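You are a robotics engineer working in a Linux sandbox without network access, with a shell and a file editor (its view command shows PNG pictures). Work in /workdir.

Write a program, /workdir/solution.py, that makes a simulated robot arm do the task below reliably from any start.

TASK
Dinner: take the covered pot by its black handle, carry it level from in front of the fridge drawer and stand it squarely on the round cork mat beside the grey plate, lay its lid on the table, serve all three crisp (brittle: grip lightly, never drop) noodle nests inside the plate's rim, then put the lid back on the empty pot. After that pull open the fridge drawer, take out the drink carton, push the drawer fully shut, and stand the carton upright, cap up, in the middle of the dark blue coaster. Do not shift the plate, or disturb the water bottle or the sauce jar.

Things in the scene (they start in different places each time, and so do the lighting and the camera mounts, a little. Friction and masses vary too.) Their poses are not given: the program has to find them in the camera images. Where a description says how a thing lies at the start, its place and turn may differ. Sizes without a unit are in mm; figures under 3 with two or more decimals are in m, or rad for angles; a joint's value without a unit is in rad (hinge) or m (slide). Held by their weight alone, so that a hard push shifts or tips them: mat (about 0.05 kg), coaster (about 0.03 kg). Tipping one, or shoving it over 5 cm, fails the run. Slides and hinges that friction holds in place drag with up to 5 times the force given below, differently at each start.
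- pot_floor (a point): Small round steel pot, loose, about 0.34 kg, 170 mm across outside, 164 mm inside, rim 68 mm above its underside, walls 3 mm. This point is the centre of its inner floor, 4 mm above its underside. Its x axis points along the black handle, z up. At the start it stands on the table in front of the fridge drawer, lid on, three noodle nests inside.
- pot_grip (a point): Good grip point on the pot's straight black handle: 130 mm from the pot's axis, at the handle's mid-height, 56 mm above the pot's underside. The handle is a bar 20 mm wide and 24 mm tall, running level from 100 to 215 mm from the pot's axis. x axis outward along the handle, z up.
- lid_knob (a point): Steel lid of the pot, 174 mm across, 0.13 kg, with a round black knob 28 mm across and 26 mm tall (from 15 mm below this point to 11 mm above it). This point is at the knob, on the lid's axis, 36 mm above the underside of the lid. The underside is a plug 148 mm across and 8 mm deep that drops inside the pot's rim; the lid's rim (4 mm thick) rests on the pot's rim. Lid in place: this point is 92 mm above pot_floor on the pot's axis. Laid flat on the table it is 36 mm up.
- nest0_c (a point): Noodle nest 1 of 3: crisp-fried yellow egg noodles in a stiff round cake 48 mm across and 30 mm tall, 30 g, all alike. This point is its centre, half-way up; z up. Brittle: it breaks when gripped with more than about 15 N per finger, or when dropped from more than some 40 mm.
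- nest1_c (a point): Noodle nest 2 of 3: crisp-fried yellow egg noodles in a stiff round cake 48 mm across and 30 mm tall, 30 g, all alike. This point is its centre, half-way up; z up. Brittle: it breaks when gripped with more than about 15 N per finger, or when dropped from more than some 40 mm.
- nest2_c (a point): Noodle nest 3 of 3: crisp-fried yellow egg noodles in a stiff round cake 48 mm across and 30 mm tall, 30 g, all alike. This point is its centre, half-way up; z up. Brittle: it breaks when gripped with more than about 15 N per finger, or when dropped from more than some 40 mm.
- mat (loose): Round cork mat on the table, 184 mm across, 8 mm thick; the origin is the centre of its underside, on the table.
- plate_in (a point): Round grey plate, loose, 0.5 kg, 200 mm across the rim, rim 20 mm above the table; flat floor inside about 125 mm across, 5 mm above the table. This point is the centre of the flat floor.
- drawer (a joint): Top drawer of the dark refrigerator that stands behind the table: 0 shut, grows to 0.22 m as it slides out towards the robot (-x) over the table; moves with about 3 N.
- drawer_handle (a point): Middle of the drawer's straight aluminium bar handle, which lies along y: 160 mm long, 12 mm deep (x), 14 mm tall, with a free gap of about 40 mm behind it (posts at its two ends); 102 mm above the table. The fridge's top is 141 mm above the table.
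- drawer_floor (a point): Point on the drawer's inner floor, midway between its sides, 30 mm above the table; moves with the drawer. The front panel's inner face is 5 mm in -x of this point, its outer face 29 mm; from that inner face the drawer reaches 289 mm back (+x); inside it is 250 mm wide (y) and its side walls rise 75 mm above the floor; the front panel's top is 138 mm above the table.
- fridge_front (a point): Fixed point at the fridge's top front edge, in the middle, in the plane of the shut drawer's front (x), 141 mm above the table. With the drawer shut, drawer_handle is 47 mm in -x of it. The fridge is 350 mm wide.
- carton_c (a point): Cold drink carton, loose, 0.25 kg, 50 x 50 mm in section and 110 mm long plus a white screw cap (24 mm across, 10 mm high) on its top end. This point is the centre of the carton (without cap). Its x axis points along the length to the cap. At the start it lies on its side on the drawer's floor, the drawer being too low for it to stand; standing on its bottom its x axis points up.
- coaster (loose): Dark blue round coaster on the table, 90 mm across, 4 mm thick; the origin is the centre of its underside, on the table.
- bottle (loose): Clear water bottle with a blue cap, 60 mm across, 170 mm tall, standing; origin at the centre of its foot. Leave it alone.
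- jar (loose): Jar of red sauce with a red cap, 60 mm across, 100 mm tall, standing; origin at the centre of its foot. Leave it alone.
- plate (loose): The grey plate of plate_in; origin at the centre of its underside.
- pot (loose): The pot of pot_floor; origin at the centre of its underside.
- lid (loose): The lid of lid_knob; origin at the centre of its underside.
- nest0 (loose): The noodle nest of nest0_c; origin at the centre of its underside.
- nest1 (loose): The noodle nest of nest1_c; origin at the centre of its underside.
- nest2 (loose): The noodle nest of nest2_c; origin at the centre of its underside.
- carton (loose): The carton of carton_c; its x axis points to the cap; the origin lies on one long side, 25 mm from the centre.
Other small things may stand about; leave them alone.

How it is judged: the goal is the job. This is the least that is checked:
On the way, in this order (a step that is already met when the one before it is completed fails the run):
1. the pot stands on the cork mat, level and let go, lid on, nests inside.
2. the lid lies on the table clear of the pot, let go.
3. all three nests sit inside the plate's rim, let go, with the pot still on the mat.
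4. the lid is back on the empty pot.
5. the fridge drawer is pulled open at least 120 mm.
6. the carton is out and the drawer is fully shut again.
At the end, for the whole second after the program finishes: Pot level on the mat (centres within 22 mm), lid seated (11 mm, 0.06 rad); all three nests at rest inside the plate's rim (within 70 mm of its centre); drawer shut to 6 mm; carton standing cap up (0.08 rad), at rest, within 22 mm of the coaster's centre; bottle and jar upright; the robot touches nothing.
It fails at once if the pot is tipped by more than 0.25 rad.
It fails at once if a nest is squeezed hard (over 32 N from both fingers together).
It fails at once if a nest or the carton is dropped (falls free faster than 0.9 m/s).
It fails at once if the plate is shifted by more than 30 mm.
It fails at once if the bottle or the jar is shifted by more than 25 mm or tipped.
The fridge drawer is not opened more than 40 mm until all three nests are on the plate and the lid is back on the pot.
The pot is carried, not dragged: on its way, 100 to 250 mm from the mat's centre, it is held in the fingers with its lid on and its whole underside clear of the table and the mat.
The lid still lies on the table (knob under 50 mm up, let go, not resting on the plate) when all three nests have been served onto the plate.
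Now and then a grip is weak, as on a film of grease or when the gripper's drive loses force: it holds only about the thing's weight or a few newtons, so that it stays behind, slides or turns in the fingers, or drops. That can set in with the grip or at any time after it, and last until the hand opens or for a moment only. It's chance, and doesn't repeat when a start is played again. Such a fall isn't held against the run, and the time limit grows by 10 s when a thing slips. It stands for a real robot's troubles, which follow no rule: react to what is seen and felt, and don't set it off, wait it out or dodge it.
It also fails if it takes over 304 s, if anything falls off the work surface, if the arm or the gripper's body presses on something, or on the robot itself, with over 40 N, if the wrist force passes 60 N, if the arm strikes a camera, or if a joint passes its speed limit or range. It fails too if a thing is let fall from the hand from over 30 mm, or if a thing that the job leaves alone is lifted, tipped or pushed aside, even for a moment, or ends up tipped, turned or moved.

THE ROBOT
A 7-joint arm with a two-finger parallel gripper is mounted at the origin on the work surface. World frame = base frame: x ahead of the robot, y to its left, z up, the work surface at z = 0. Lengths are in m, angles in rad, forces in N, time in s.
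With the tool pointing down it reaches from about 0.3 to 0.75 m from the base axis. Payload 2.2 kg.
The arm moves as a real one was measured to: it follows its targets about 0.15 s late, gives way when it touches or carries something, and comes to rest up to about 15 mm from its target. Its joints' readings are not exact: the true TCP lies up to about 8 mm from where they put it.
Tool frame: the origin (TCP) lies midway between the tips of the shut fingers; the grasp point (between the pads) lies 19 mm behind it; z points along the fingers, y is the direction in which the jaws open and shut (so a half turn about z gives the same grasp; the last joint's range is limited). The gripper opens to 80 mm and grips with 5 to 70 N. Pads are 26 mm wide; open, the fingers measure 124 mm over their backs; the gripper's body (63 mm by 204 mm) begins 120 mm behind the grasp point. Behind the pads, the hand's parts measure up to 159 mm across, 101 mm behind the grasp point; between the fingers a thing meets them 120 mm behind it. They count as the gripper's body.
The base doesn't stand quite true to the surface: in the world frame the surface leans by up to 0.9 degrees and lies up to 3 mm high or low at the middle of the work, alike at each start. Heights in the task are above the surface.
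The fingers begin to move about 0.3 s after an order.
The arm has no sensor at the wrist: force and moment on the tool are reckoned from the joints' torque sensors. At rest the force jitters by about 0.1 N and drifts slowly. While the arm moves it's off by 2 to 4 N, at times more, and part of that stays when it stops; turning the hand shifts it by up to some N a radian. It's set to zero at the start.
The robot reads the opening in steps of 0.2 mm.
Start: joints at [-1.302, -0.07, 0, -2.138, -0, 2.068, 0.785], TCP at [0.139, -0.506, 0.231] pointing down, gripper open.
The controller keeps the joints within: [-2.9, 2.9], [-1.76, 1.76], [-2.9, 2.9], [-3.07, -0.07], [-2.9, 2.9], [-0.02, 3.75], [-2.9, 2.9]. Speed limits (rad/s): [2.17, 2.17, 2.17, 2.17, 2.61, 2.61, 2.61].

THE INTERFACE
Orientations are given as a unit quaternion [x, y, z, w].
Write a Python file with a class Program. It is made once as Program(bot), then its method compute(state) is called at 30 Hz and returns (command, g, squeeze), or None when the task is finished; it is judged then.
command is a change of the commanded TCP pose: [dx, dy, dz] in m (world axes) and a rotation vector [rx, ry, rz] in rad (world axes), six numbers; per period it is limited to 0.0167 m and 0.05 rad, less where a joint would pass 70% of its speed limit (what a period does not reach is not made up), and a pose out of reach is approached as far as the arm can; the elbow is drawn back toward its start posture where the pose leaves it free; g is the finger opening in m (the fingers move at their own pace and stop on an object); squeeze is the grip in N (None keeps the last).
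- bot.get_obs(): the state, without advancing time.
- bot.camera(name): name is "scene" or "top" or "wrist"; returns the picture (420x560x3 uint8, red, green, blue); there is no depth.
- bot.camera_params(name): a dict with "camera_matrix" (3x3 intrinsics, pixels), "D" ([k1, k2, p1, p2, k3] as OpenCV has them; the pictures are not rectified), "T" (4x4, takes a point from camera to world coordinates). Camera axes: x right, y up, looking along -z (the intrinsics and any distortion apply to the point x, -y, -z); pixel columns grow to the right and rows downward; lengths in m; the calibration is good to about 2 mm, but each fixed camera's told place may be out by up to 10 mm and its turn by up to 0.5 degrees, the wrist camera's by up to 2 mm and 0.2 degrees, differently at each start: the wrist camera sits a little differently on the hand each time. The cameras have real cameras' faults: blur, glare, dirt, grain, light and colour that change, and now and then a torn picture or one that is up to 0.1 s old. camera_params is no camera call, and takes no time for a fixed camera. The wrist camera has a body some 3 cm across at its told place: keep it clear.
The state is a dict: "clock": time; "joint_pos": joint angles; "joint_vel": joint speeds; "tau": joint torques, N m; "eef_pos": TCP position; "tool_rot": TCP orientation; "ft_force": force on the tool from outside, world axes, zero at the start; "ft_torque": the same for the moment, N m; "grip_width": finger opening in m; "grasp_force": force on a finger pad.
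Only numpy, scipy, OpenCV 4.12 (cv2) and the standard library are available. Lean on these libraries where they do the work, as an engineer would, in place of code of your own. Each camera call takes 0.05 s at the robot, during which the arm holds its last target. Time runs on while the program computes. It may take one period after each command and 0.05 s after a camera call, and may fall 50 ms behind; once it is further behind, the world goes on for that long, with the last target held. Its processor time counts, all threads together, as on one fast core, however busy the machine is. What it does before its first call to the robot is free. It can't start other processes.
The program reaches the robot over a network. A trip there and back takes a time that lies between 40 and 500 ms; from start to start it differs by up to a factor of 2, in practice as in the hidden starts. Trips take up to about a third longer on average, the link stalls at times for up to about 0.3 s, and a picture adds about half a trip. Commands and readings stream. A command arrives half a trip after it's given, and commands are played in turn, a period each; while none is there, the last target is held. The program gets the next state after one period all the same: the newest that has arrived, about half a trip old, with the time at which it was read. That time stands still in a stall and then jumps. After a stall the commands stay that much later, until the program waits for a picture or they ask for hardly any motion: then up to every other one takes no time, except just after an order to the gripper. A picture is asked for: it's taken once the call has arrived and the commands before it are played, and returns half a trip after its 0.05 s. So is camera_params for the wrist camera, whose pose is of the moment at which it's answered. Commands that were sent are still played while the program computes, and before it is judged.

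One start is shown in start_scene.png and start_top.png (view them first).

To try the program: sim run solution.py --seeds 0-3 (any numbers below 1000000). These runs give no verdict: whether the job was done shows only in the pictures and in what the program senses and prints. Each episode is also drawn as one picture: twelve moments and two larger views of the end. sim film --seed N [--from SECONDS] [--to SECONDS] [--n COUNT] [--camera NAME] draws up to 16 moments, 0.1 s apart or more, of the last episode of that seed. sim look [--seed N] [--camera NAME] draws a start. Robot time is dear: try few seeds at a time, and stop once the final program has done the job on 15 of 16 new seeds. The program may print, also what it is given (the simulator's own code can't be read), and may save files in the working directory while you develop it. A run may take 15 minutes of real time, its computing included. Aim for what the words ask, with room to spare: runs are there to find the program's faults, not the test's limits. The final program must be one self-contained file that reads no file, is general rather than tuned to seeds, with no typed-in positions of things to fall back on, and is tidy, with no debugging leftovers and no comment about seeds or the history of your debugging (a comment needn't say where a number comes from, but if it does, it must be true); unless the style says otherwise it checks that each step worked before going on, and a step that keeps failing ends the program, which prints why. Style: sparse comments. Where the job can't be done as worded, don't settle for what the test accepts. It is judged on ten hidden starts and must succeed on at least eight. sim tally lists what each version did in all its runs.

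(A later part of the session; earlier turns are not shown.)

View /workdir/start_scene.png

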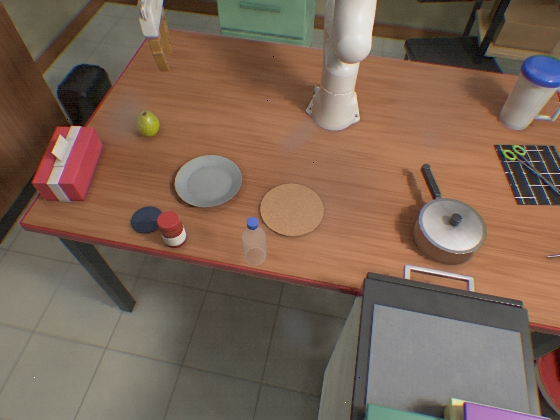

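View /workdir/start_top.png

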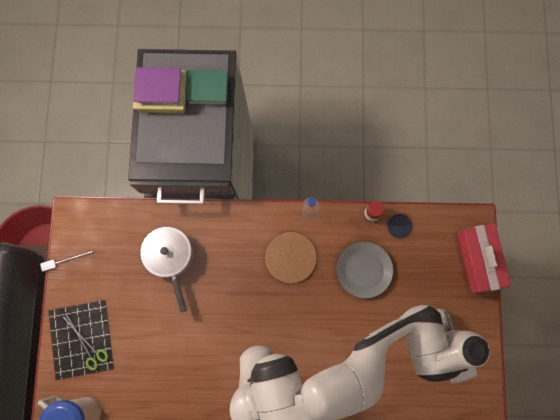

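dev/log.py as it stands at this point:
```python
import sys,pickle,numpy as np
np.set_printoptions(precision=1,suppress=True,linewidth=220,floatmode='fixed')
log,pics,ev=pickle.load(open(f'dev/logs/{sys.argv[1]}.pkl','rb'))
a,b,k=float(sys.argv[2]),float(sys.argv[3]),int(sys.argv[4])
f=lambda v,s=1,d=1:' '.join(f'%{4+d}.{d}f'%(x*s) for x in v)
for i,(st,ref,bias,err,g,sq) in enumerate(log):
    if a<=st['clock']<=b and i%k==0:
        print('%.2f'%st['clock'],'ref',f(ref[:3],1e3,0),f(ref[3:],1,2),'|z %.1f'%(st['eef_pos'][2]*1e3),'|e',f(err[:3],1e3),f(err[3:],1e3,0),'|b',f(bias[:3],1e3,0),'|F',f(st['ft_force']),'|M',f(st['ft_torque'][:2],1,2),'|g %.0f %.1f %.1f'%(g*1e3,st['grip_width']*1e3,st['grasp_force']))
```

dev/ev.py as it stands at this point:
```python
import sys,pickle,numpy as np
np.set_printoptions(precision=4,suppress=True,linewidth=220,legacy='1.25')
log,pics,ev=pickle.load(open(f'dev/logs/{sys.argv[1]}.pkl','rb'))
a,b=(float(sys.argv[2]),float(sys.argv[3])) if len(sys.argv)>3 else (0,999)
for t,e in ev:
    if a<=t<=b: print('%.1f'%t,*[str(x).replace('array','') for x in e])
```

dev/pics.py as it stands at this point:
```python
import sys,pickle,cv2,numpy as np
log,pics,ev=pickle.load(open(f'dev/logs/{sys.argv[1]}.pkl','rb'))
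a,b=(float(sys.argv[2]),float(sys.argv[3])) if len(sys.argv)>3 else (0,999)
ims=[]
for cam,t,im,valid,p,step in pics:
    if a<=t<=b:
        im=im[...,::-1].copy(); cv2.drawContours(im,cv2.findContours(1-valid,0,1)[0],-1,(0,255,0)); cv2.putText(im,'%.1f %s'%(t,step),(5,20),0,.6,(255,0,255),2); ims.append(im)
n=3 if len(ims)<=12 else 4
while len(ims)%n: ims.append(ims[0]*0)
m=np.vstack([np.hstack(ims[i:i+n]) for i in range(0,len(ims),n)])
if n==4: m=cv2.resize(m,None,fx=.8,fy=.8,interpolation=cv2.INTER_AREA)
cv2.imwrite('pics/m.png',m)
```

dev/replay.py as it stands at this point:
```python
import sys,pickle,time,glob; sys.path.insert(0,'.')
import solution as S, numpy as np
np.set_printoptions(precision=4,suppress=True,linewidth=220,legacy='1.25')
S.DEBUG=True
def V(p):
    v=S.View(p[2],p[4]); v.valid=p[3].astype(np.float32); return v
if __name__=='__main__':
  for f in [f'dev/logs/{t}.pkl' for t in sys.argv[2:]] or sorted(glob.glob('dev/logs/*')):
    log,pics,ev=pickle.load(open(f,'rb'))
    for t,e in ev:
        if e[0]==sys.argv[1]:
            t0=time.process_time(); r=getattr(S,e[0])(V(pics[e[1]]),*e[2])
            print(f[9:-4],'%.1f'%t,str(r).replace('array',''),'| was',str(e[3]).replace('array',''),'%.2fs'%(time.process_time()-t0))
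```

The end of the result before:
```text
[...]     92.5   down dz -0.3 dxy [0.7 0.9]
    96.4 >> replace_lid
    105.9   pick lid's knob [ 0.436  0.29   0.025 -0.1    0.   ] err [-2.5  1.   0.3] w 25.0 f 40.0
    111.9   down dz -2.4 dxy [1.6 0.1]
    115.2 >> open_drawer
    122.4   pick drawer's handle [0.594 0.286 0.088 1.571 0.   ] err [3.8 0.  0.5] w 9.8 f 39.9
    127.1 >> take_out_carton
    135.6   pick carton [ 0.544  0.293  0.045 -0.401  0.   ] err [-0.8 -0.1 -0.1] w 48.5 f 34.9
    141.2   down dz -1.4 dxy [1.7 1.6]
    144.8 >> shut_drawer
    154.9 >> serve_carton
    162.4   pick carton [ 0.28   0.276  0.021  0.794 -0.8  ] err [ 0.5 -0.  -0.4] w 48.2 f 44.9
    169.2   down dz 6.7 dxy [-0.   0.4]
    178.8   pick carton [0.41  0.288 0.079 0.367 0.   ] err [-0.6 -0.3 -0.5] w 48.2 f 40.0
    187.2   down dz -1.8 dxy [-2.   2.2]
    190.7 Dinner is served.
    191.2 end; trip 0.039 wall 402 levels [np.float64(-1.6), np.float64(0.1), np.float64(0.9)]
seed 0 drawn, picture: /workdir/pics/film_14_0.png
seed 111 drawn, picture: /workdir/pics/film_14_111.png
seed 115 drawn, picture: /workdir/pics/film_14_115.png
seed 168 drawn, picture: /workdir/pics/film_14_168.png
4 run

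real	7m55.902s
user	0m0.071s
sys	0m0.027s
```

```bash
cd /workdir; python3 dev/log.py 25969 17.5 27 5; python3 dev/ev.py 25969 9 36; python3 dev/pics.py 25969 9 50; cat > dev/js.py <<'E'
import sys,pickle,numpy as np
np.set_printoptions(precision=2,suppress=True,linewidth=220)
for tag in sys.argv[1:]:
    log,pics,ev=pickle.load(open(f'dev/logs/{tag}.pkl','rb'))
    v=np.array([abs(l[0]['joint_vel']) for l in log])/[2.17,2.17,2.17,2.17,2.61,2.61,2.61]; t=np.array([l[0]['clock'] for l in log]); q=np.array([l[0]['joint_pos'] for l in log]); b=np.array([l[2] for l in log])
    last=-9;o=[]
    for i in np.where(v.max(1)>.58)[0]:
        if t[i]-last>1: o.append('%.1f:j%d=%.2f'%(t[i],v[i].argmax()+1,v[i:i+30].max()))
        last=t[i]
    print(tag,*o); print('  qmin',q.min(0),'qmax',q.max(0),'bias',abs(b).max(0)*1e3)
E
python3 dev/js.py 25969 34143 10589 18944; python3 dev/replay.py find_nests 34143 10589 | cut -c1-150
```

View /workdir/pics/m.png

```text
17.51 ref  565  173   40  -1.20   0.00 |z 41.2 |e  -0.5   0.6  -1.3    4    2   -3 |b    9    6   -2 |F  -0.5  -0.3  -0.6 |M   0.07  -0.07 |g 0 38.1 0.0
17.68 ref  565  173   40  -1.20   0.00 |z 39.6 |e  -0.3   0.4   0.3    3    0   -2 |b    9    6   -2 |F  -0.5   0.1  -0.4 |M   0.04  -0.07 |g 0 38.1 0.0
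17.84 ref  565  173   40  -1.20   0.00 |z 39.5 |e  -0.4   0.3   0.4    3    0   -1 |b    9    6   -2 |F  -0.6  -0.1  -0.3 |M   0.05  -0.09 |g 0 38.1 0.0
18.01 ref  565  173   40  -1.20   0.00 |z 39.6 |e  -0.6   0.2   0.3    3    1   -1 |b    9    6   -2 |F  -0.6  -0.3  -0.5 |M   0.06  -0.08 |g 0 27.2 0.0
18.18 ref  565  173   40  -1.20   0.00 |z 39.7 |e  -0.9   0.2   0.2    2    2   -3 |b    9    6   -2 |F  -1.3  -0.6  -0.7 |M   0.14  -0.21 |g 0 17.6 70.0
18.34 ref  565  173   42  -1.20   0.00 |z 39.6 |e  -1.1   0.2   0.3    2    2   -4 |b    8    6   -2 |F  -1.4  -0.4  -0.8 |M   0.10  -0.23 |g 0 17.6 70.0
18.51 ref  565  173   47  -1.20   0.00 |z 39.7 |e  -1.1   0.2   0.7    2    2   -4 |b    8    6   -2 |F  -1.5  -0.6  -1.0 |M   0.08  -0.20 |g 0 17.6 70.0
18.68 ref  565  173   53  -1.20   0.00 |z 40.3 |e  -2.0  -0.2   4.3    2    4   -5 |b    7    6   -2 |F  -1.3  -0.5  -2.5 |M   0.01  -0.02 |g 0 17.6 70.0
18.84 ref  565  173   57  -1.20   0.00 |z 42.1 |e  -4.2  -1.0   8.7    1    8   -5 |b    6    6   -1 |F  -0.9   1.0  -3.1 |M  -0.28  -0.04 |g 0 17.6 70.0
19.01 ref  565  173   57  -1.20   0.00 |z 44.6 |e  -6.7  -1.7  11.2   -0   13   -5 |b    3    5    0 |F  -0.0   0.1  -3.7 |M  -0.26  -0.08 |g 0 17.6 70.0
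19.18 ref  565  173   57  -1.20   0.00 |z 46.9 |e  -7.7  -1.9  10.1   -1   17   -5 |b   -0    5    5 |F  -0.3   0.0  -3.7 |M  -0.30  -0.11 |g 0 17.6 70.0
19.34 ref  565  173   57  -1.20   0.00 |z 49.3 |e  -6.8  -1.8   7.7   -2   14   -2 |b   -4    4    9 |F   1.0  -0.0  -4.5 |M  -0.30  -0.15 |g 0 17.6 70.0
19.51 ref  565  173   57  -1.20   0.00 |z 54.1 |e  -4.5  -0.9   2.9   -0    8   -0 |b   -6    3   11 |F  -0.1  -0.5  -4.8 |M  -0.40  -0.33 |g 0 17.6 70.0
19.68 ref  563  173   57  -1.20   0.00 |z 57.5 |e  -1.4   0.3  -0.6    2    2    1 |b   -7    3   12 |F  -0.2   0.5  -5.1 |M  -0.60  -0.34 |g 0 17.6 70.0
19.84 ref  550  173   57  -1.20   0.00 |z 57.8 |e   1.3   0.8  -0.9    3   -2    0 |b   -7    3   11 |F   0.3  -0.3  -4.3 |M  -0.50  -0.43 |g 0 17.6 70.0
20.01 ref  531  173   57  -1.20   0.00 |z 56.6 |e   1.1   0.5   0.3    4  -11   -1 |b   -7    4   11 |F   1.4  -1.6  -3.6 |M  -0.24  -0.48 |g 0 17.6 70.0
20.18 ref  520  173   57  -1.20   0.00 |z 57.6 |e   1.7  -0.4  -0.7    4  -25   -5 |b   -7    4   11 |F   1.4  -0.2  -4.0 |M   0.13  -0.59 |g 0 16.5 68.0
20.34 ref  533  173   57  -1.20   0.00 |z 60.9 |e   2.3  -0.3  -4.1    5  -33  -12 |b   -7    4   11 |F  -0.9  -2.4  -1.5 |M   0.33  -0.00 |g 0 16.5 67.9
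20.51 ref  541  173   57  -1.20   0.00 |z 64.6 |e  13.1   0.6  -7.7    3  -26  -12 |b   -7    4   11 |F  -0.1  -0.7  -2.7 |M   0.32   0.06 |g 0 16.5 68.0
20.68 ref  541  173   57  -1.20   0.00 |z 68.4 |e  17.2   2.3 -11.5    1  -15   -5 |b   -7    4   11 |F  -0.6  -2.8  -1.9 |M   0.22  -0.08 |g 0 16.5 68.0
20.84 ref  541  173   56  -1.20   0.00 |z 67.4 |e  15.0   2.4 -10.5    1  -14   -3 |b   -3    4   11 |F  -0.4  -1.4  -1.5 |M  -0.05  -0.03 |g 0 16.5 68.0
21.01 ref  541  173   53  -1.20   0.00 |z 66.8 |e  14.0   2.2 -10.0    1  -14   -3 |b    4    5   11 |F  -1.6  -2.0  -1.6 |M   0.15   0.19 |g 0 16.5 68.0
21.18 ref  541  173   49  -1.20   0.00 |z 65.8 |e   9.6   1.0 -11.7    0  -12   -2 |b   10    6   11 |F  -0.5  -2.0  -1.8 |M   0.17   0.18 |g 0 16.5 68.0
21.34 ref  541  173   44  -1.20   0.00 |z 61.7 |e   4.1   0.2 -11.5   -0  -11   -0 |b   13    6   11 |F  -0.9  -0.2  -1.5 |M   0.01   0.10 |g 0 16.5 68.0
21.51 ref  541  173   40  -1.20   0.00 |z 56.5 |e  -0.5  -0.3 -10.5   -1   -8    1 |b   13    6   11 |F  -1.9   0.5  -2.3 |M  -0.08  -0.06 |g 0 16.5 68.0
21.68 ref  541  173   36  -1.20   0.00 |z 52.1 |e  -2.4  -0.5 -10.2   -2   -5    2 |b   12    6   11 |F  -0.6  -0.4  -1.7 |M  -0.07   0.03 |g 0 16.5 68.0
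21.84 ref  541  173   32  -1.20   0.00 |z 48.6 |e  -3.3  -0.8 -10.9   -3   -3    2 |b   11    6   11 |F   0.2  -1.6  -1.3 |M   0.01   0.05 |g 0 16.5 68.0
22.01 ref  541  173   28  -1.20   0.00 |z 44.8 |e  -3.7  -0.9 -11.2   -3   -3    2 |b    9    5   11 |F  -0.3  -2.2  -1.4 |M   0.08  -0.03 |g 0 16.5 68.0
22.18 ref  541  173   24  -1.20   0.00 |z 40.5 |e  -3.1  -0.8 -11.1   -3   -2    2 |b    8    5   11 |F  -0.9  -2.1   3.3 |M  -0.22   0.08 |g 0 16.5 68.0
22.34 ref  541  173   23  -1.20   0.00 |z 40.1 |e  -3.2  -0.8 -14.8   -4   -1    2 |b    8    5   11 |F  -1.0  -1.9   5.8 |M  -0.33   0.27 |g 38 16.5 68.0
22.51 ref  541  173   23  -1.20   0.00 |z 39.5 |e  -3.4  -0.6 -16.8   -4    1    2 |b    8    5   11 |F  -0.4  -2.3   5.8 |M  -0.33   0.25 |g 38 16.5 68.0
22.68 ref  541  173   23  -1.20   0.00 |z 39.4 |e  -3.4  -0.6 -16.6   -5    2    2 |b    8    5   11 |F   0.9  -0.6   0.8 |M   0.10  -0.05 |g 38 21.4 0.0
22.84 ref  541  173   23  -1.20   0.00 |z 36.1 |e  -1.6  -0.5 -13.3   -4   -0    2 |b    8    5   11 |F   1.4  -0.7   0.2 |M   0.10   0.14 |g 38 35.8 0.0
23.01 ref  541  173   27  -1.20   0.00 |z 35.5 |e  -1.8  -0.6 -12.8   -4    1    2 |b    7    5    5 |F   2.0  -0.6   0.8 |M   0.09   0.16 |g 38 37.9 0.0
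23.18 ref  541  173   38  -1.20   0.00 |z 34.8 |e  -1.4  -0.6 -10.3   -4    0    2 |b    6    5    1 |F   2.6  -0.3   0.4 |M   0.05   0.22 |g 38 37.9 0.0
23.34 ref  541  173   52  -1.20   0.00 |z 34.7 |e  -1.4  -1.0  -1.3   -4    1    1 |b    6    5    1 |F   1.6  -0.2   0.7 |M   0.03   0.20 |g 38 38.1 0.0
23.51 ref  541  173   65  -1.20   0.00 |z 41.3 |e  -5.9  -2.6   5.3   -8   13    0 |b    5    4    1 |F   0.8  -0.2   0.3 |M   0.06   0.08 |g 38 38.1 0.0
23.68 ref  541  173   72  -1.20   0.00 |z 56.1 |e -10.8  -4.1   4.0  -13   31    0 |b    1    2    1 |F  -0.1   0.3   0.1 |M   0.00  -0.04 |g 38 37.9 0.0
23.84 ref  541  173   79  -1.20   0.00 |z 67.8 |e  -8.5  -3.4   2.2  -11   26   -0 |b   -4    1    1 |F   0.1  -0.5   0.7 |M   0.07   0.02 |g 38 37.9 0.0
24.01 ref  541  173  109  -1.20   0.00 |z 71.8 |e  -3.7  -1.9   1.6   -7   13   -0 |b   -6   -0    1 |F   1.8  -0.2  -0.6 |M   0.05   0.16 |g 38 37.9 0.0
24.18 ref  541  173  152  -1.20   0.00 |z 87.1 |e  -1.3  -0.9   7.6   -3    5   -0 |b   -7   -0    1 |F  -0.2  -0.7  -0.7 |M   0.08   0.06 |g 38 38.1 0.0
24.34 ref  541  172  192  -1.19   0.00 |z 130.8 |e  -2.8  -0.9   3.4   -3    8   -0 |b   -7   -1    1 |F  -0.3   0.5  -0.8 |M   0.01  -0.10 |g 38 38.1 0.0
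24.51 ref  529  153  214  -1.15   0.00 |z 179.7 |e  -0.5   0.2  -2.6   -2   11   -0 |b   -7   -1    1 |F   0.3   0.6   1.4 |M   0.02  -0.01 |g 80 38.1 0.0
24.68 ref  505  115  215  -1.07   0.00 |z 210.2 |e   1.6  -0.4  -2.0    2    3   13 |b   -7   -1    1 |F  -1.2   0.4   0.9 |M   0.29  -0.16 |g 80 38.1 0.0
24.84 ref  476   69  215  -0.97   0.00 |z 215.3 |e  -2.3  -0.4  -0.3    8  -18   31 |b   -7   -1    1 |F   1.6   1.1   1.7 |M   0.16  -0.01 |g 80 45.8 0.0
25.01 ref  449   25  215  -0.87   0.00 |z 210.8 |e  -2.9   3.5   4.2    7  -40   47 |b   -7   -1    1 |F   1.2   1.7   0.5 |M  -0.10  -0.05 |g 80 61.9 0.0
25.18 ref  428   -8  215  -0.80   0.00 |z 212.8 |e  -0.5   5.5   2.2    3  -45   54 |b   -8   -0    2 |F  -0.3  -0.6   0.7 |M  -0.07  -0.09 |g 80 77.6 0.0
25.34 ref  421  -19  215  -0.78   0.00 |z 215.1 |e   4.3   4.3  -0.1   -2  -39   51 |b   -8   -0    2 |F   0.5  -2.2  -0.4 |M  -0.05   0.09 |g 80 80.0 0.0
25.51 ref  421  -19  215  -0.78   0.00 |z 216.1 |e   9.6   1.0  -1.1   -7  -32   38 |b   -8   -0    2 |F  -0.2   0.5  -0.4 |M  -0.37   0.13 |g 80 80.0 0.0
25.68 ref  421  -19  215  -0.78   0.00 |z 216.3 |e  12.7  -0.8  -1.3   -9  -28   19 |b   -8   -0    2 |F   0.1   1.2   1.1 |M  -0.12   0.01 |g 80 80.0 0.0
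25.84 ref  421  -19  215  -0.78   0.00 |z 216.1 |e  12.3  -2.2  -1.1   -7  -26   12 |b   -8   -0    2 |F   0.1   1.3   1.2 |M  -0.08   0.01 |g 80 80.0 0.0
26.01 ref  421  -19  215  -0.78   0.00 |z 216.3 |e  12.2  -1.4  -1.3   -5  -25   10 |b   -8   -0    2 |F  -0.4   0.7  -0.1 |M  -0.06  -0.08 |g 80 80.0 0.0
26.18 ref  421  -19  215  -0.78   0.00 |z 216.4 |e  12.3  -0.4  -1.4   -1  -25    8 |b   -8   -0    2 |F  -0.6   0.6   0.3 |M  -0.05  -0.08 |g 80 80.0 0.0
26.34 ref  421  -19  215  -0.78   0.00 |z 216.4 |e  12.3   0.3  -1.4    2  -25    7 |b   -8   -0    2 |F  -0.9   0.5  -0.0 |M  -0.01  -0.12 |g 80 80.0 0.0
26.93 ref  421  -19  217  -0.78   0.00 |z 216.5 |e  12.5   1.9  -1.5    9  -24    5 |b   -5    0    2 |F   0.0   0.2  -0.1 |M   0.02  -0.03 |g 80 80.0 0.0
9.5 find_circle 4 (([ 0.468 , -0.004 ,  0.0077]), 0.092, 0.05) (([0.4772, 0.0113, 0.0096]), 0.9583333333333334)
9.5 >> move_pot
13.2 find_lid 5 (([0.5102, 0.3049, 0.0762]), 0.07) (([0.5099, 0.3131, 0.0759]), 0.7083333333333334)
13.2 find_pot_handle 5 (([0.5099, 0.3131, 0.0039]),) (5.08763476956347, 0.654167115688324)
18.2   pick pot's handle [ 0.565  0.173  0.04  -1.196 -0.   ] err [-1.   0.2  0.3] w 17.6 f 70.0
20.1 move_pot: the pot has sunk in the fingers
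26.9 find_circle 6 (([0.4772, 0.0114, 0.0096]), 0.092, 0.04) (([0.4779, 0.0101, 0.0108]), 0.925)
29.7 find_lid 7 (([0.4859, 0.3132, 0.0775]), 0.07) (([0.4884, 0.313 , 0.0767]), 0.0)
29.7 find_pot_handle 7 (([0.4884, 0.313 , 0.0047]),) (5.096361415823442, 0.5531357526779175)
29.7 move_pot: the pot is not where it should be
32.0 find_lid 8 (([0.4859, 0.3132, 0.0775]), 0.07) (([0.4878, 0.3152, 0.0756]), 0.65)
32.0 find_pot_handle 8 (([0.4878, 0.3152, 0.0036]),) (5.08763476956347, 0.7094499468803406)
35.7   pick pot's handle [ 0.531  0.205  0.04  -1.196 -0.   ] err [-1.3 -0.5 -1.3] w 16.3 f 70.0
25969 182.4:j7=0.63 190.0:j7=0.68
  qmin [-1.3  -0.99 -0.49 -2.83 -0.39  1.48 -1.68] qmax [ 0.86  0.67  0.41 -1.51  1.    2.73  2.41] bias [13.1  21.76 12.98 48.48 70.61 28.37]
34143 167.8:j7=0.63 175.3:j7=0.68
  qmin [-1.3  -0.82 -0.41 -2.78 -0.39  1.48 -1.67] qmax [ 0.86  0.67  0.49 -1.51  1.    2.73  2.29] bias [13.62 15.63 12.71 43.9  86.35 29.69]
10589 169.2:j7=0.62 176.6:j7=0.68
  qmin [-1.3  -0.82 -0.44 -2.81 -0.39  1.45 -1.66] qmax [ 0.89  0.72  0.47 -1.47  0.99  2.71  1.91] bias [13.75 23.12 13.24 50.37 60.48 29.89]
18944 158.6:j2=0.58 165.2:j7=0.64 172.2:j7=0.68
  qmin [-1.3  -0.87 -0.51 -2.9  -0.39  1.5  -1.7 ] qmax [ 0.85  0.65  0.5  -1.54  1.    2.75  2.48] bias [12.13 15.97 11.32 47.62 71.3  35.85]
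    [ 0.5435 -0.0199  0.038 ] 1.01 0.17
    [ 0.4751 -0.0187  0.038 ] 0.96 0.17
    [ 0.5087 -0.0751  0.038 ] 0.96 0.17
    [ 0.4643 -0.0727  0.038 ] 0.07 0.17
34143 46.1 [([ 0.5435, -0.0199,  0.014 ]), ([ 0.4751, -0.0187,  0.014 ]), ([ 0.5087, -0.0751,  0.014 ])] | was [([ 0.5435, -0.0199,  0.014 ]), ([ 0.47
    [ 0.3548 -0.2823  0.0289] 1.0 0.15
    [ 0.41   -0.3003  0.0289] 0.06 0.15
34143 59.7 [([ 0.3548, -0.2823,  0.0049])] | was [([ 0.3548, -0.2823,  0.0049])] 0.10s
    [ 0.5441 -0.0188  0.038 ] 0.97 0.1
    [ 0.5093 -0.0752  0.038 ] 0.49 0.1
34143 62.5 [([ 0.5441, -0.0188,  0.014 ])] | was [([ 0.5441, -0.0188,  0.014 ])] 0.09s
    [ 0.3545 -0.2827  0.0289] 0.99 0.15
    [ 0.2981 -0.2947  0.0289] 0.95 0.15
    [ 0.4097 -0.3139  0.0289] 0.06 0.15
34143 76.3 [([ 0.3545, -0.2827,  0.0049]), ([ 0.2981, -0.2947,  0.0049])] | was [([ 0.3545, -0.2827,  0.0049]), ([ 0.2981, -0.2947,  0.0049])] 0.11s
    [ 0.3542 -0.2842  0.0289] 0.99 0.17
    [ 0.299  -0.2974  0.0289] 0.98 0.17
    [ 0.4106 -0.3034  0.0289] 0.06 0.17
34143 77.7 [([ 0.3542, -0.2842,  0.0049]), ([ 0.299 , -0.2974,  0.0049])] | was [([ 0.3542, -0.2842,  0.0049]), ([ 0.299 , -0.2974,  0.0049])] 0.11s
    [ 0.5071 -0.0745  0.038 ] 1.0 0.16
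    [ 0.5611 -0.0265  0.038 ] 0.08 0.16
34143 80.8 [([ 0.5071, -0.0745,  0.014 ])] | was [([ 0.5071, -0.0745,  0.014 ])] 0.10s
    [ 0.5084 -0.0726  0.038 ] 0.99 0.14
    [ 0.5624 -0.0294  0.038 ] 0.08 0.14
34143 83.5 [([ 0.5084, -0.0726,  0.014 ])] | was [([ 0.5084, -0.0726,  0.014 ])] 0.09s
    [ 0.298  -0.2957  0.029 ] 0.94 0.19
    [ 0.3544 -0.2825  0.029 ] 0.94 0.19
    [ 0.3412 -0.3413  0.029 ] 0.86 0.19
    [ 0.2776 -0.3509  0.029 ] 0.07 0.19
34143 97.7 [([ 0.298 , -0.2957,  0.005 ]), ([ 0.3544, -0.2825,  0.005 ]), ([ 0.3412, -0.3413,  0.005 ])] | was [([ 0.298 , -0.2957,  0.005 ]), ([ 0.35
    [ 0.4727 -0.0753  0.038 ] 0.08 0.1
34143 100.6 [] | was [] 0.10s
    [ 0.5493 -0.0216  0.0349] 1.25 0.36
    [ 0.5337 -0.084   0.0349] 1.24 0.36
    [ 0.4785 -0.0408  0.0349] 1.19 0.36
    [0.5025 0.006  0.0349] 0.09 0.36
10589 46.7 [([ 0.5493, -0.0216,  0.0109]), ([ 0.5337, -0.084 ,  0.0109]), ([ 0.4785, -0.0408,  0.0109])] | was [([ 0.5493, -0.0216,  0.0109]), ([ 0.53
    [ 0.5323 -0.0841  0.0349] 1.25 0.35
    [ 0.5479 -0.0217  0.0349] 1.22 0.35
    [ 0.4771 -0.0409  0.0349] 1.21 0.35
    [ 0.5839 -0.0637  0.0349] 0.07 0.35
10589 49.6 [([ 0.5323, -0.0841,  0.0109]), ([ 0.5479, -0.0217,  0.0109]), ([ 0.4771, -0.0409,  0.0109])] | was [([ 0.5323, -0.0841,  0.0109]), ([ 0.54
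    [ 0.3492 -0.3645  0.026 ] 1.24 0.32
    [ 0.336  -0.4185  0.026 ] 0.06 0.32
10589 63.3 [([ 0.3492, -0.3645,  0.002 ])] | was [([ 0.3492, -0.3645,  0.002 ])] 0.11s
    [ 0.5489 -0.0204  0.0349] 1.25 0.36
    [ 0.4793 -0.0408  0.0349] 1.19 0.36
    [0.5021 0.0072 0.0349] 0.09 0.36
10589 66.2 [([ 0.5489, -0.0204,  0.0109]), ([ 0.4793, -0.0408,  0.0109])] | was [([ 0.5489, -0.0204,  0.0109]), ([ 0.4793, -0.0408,  0.0109])] 0.09s
    [ 0.3505 -0.3645  0.026 ] 1.17 0.34
    [ 0.3973 -0.3825  0.026 ] 1.16 0.34
    [ 0.3649 -0.4329  0.026 ] 0.08 0.34
10589 81.2 [([ 0.3505, -0.3645,  0.002 ]), ([ 0.3973, -0.3825,  0.002 ])] | was [([ 0.3505, -0.3645,  0.002 ]), ([ 0.3973, -0.3825,  0.002 ])] 0.10s
    [ 0.55   -0.0199  0.0349] 1.25 0.36
    [0.4948 0.0017 0.0349] 0.1 0.36
10589 84.4 [([ 0.55  , -0.0199,  0.0109])] | was [([ 0.55  , -0.0199,  0.0109])] 0.10s
    [ 0.3982 -0.3288  0.026 ] 1.21 0.34
    [ 0.3514 -0.3624  0.026 ] 1.14 0.34
    [ 0.3982 -0.3816  0.026 ] 1.12 0.34
    [ 0.3658 -0.4296  0.026 ] 0.08 0.34
10589 99.0 [([ 0.3982, -0.3288,  0.002 ]), ([ 0.3514, -0.3624,  0.002 ]), ([ 0.3982, -0.3816,  0.002 ])] | was [([ 0.3982, -0.3288,  0.002 ]), ([ 0.35
    [ 0.5111 -0.0124  0.0349] 0.27 0.1
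10589 102.0 [] | was [] 0.11s
```

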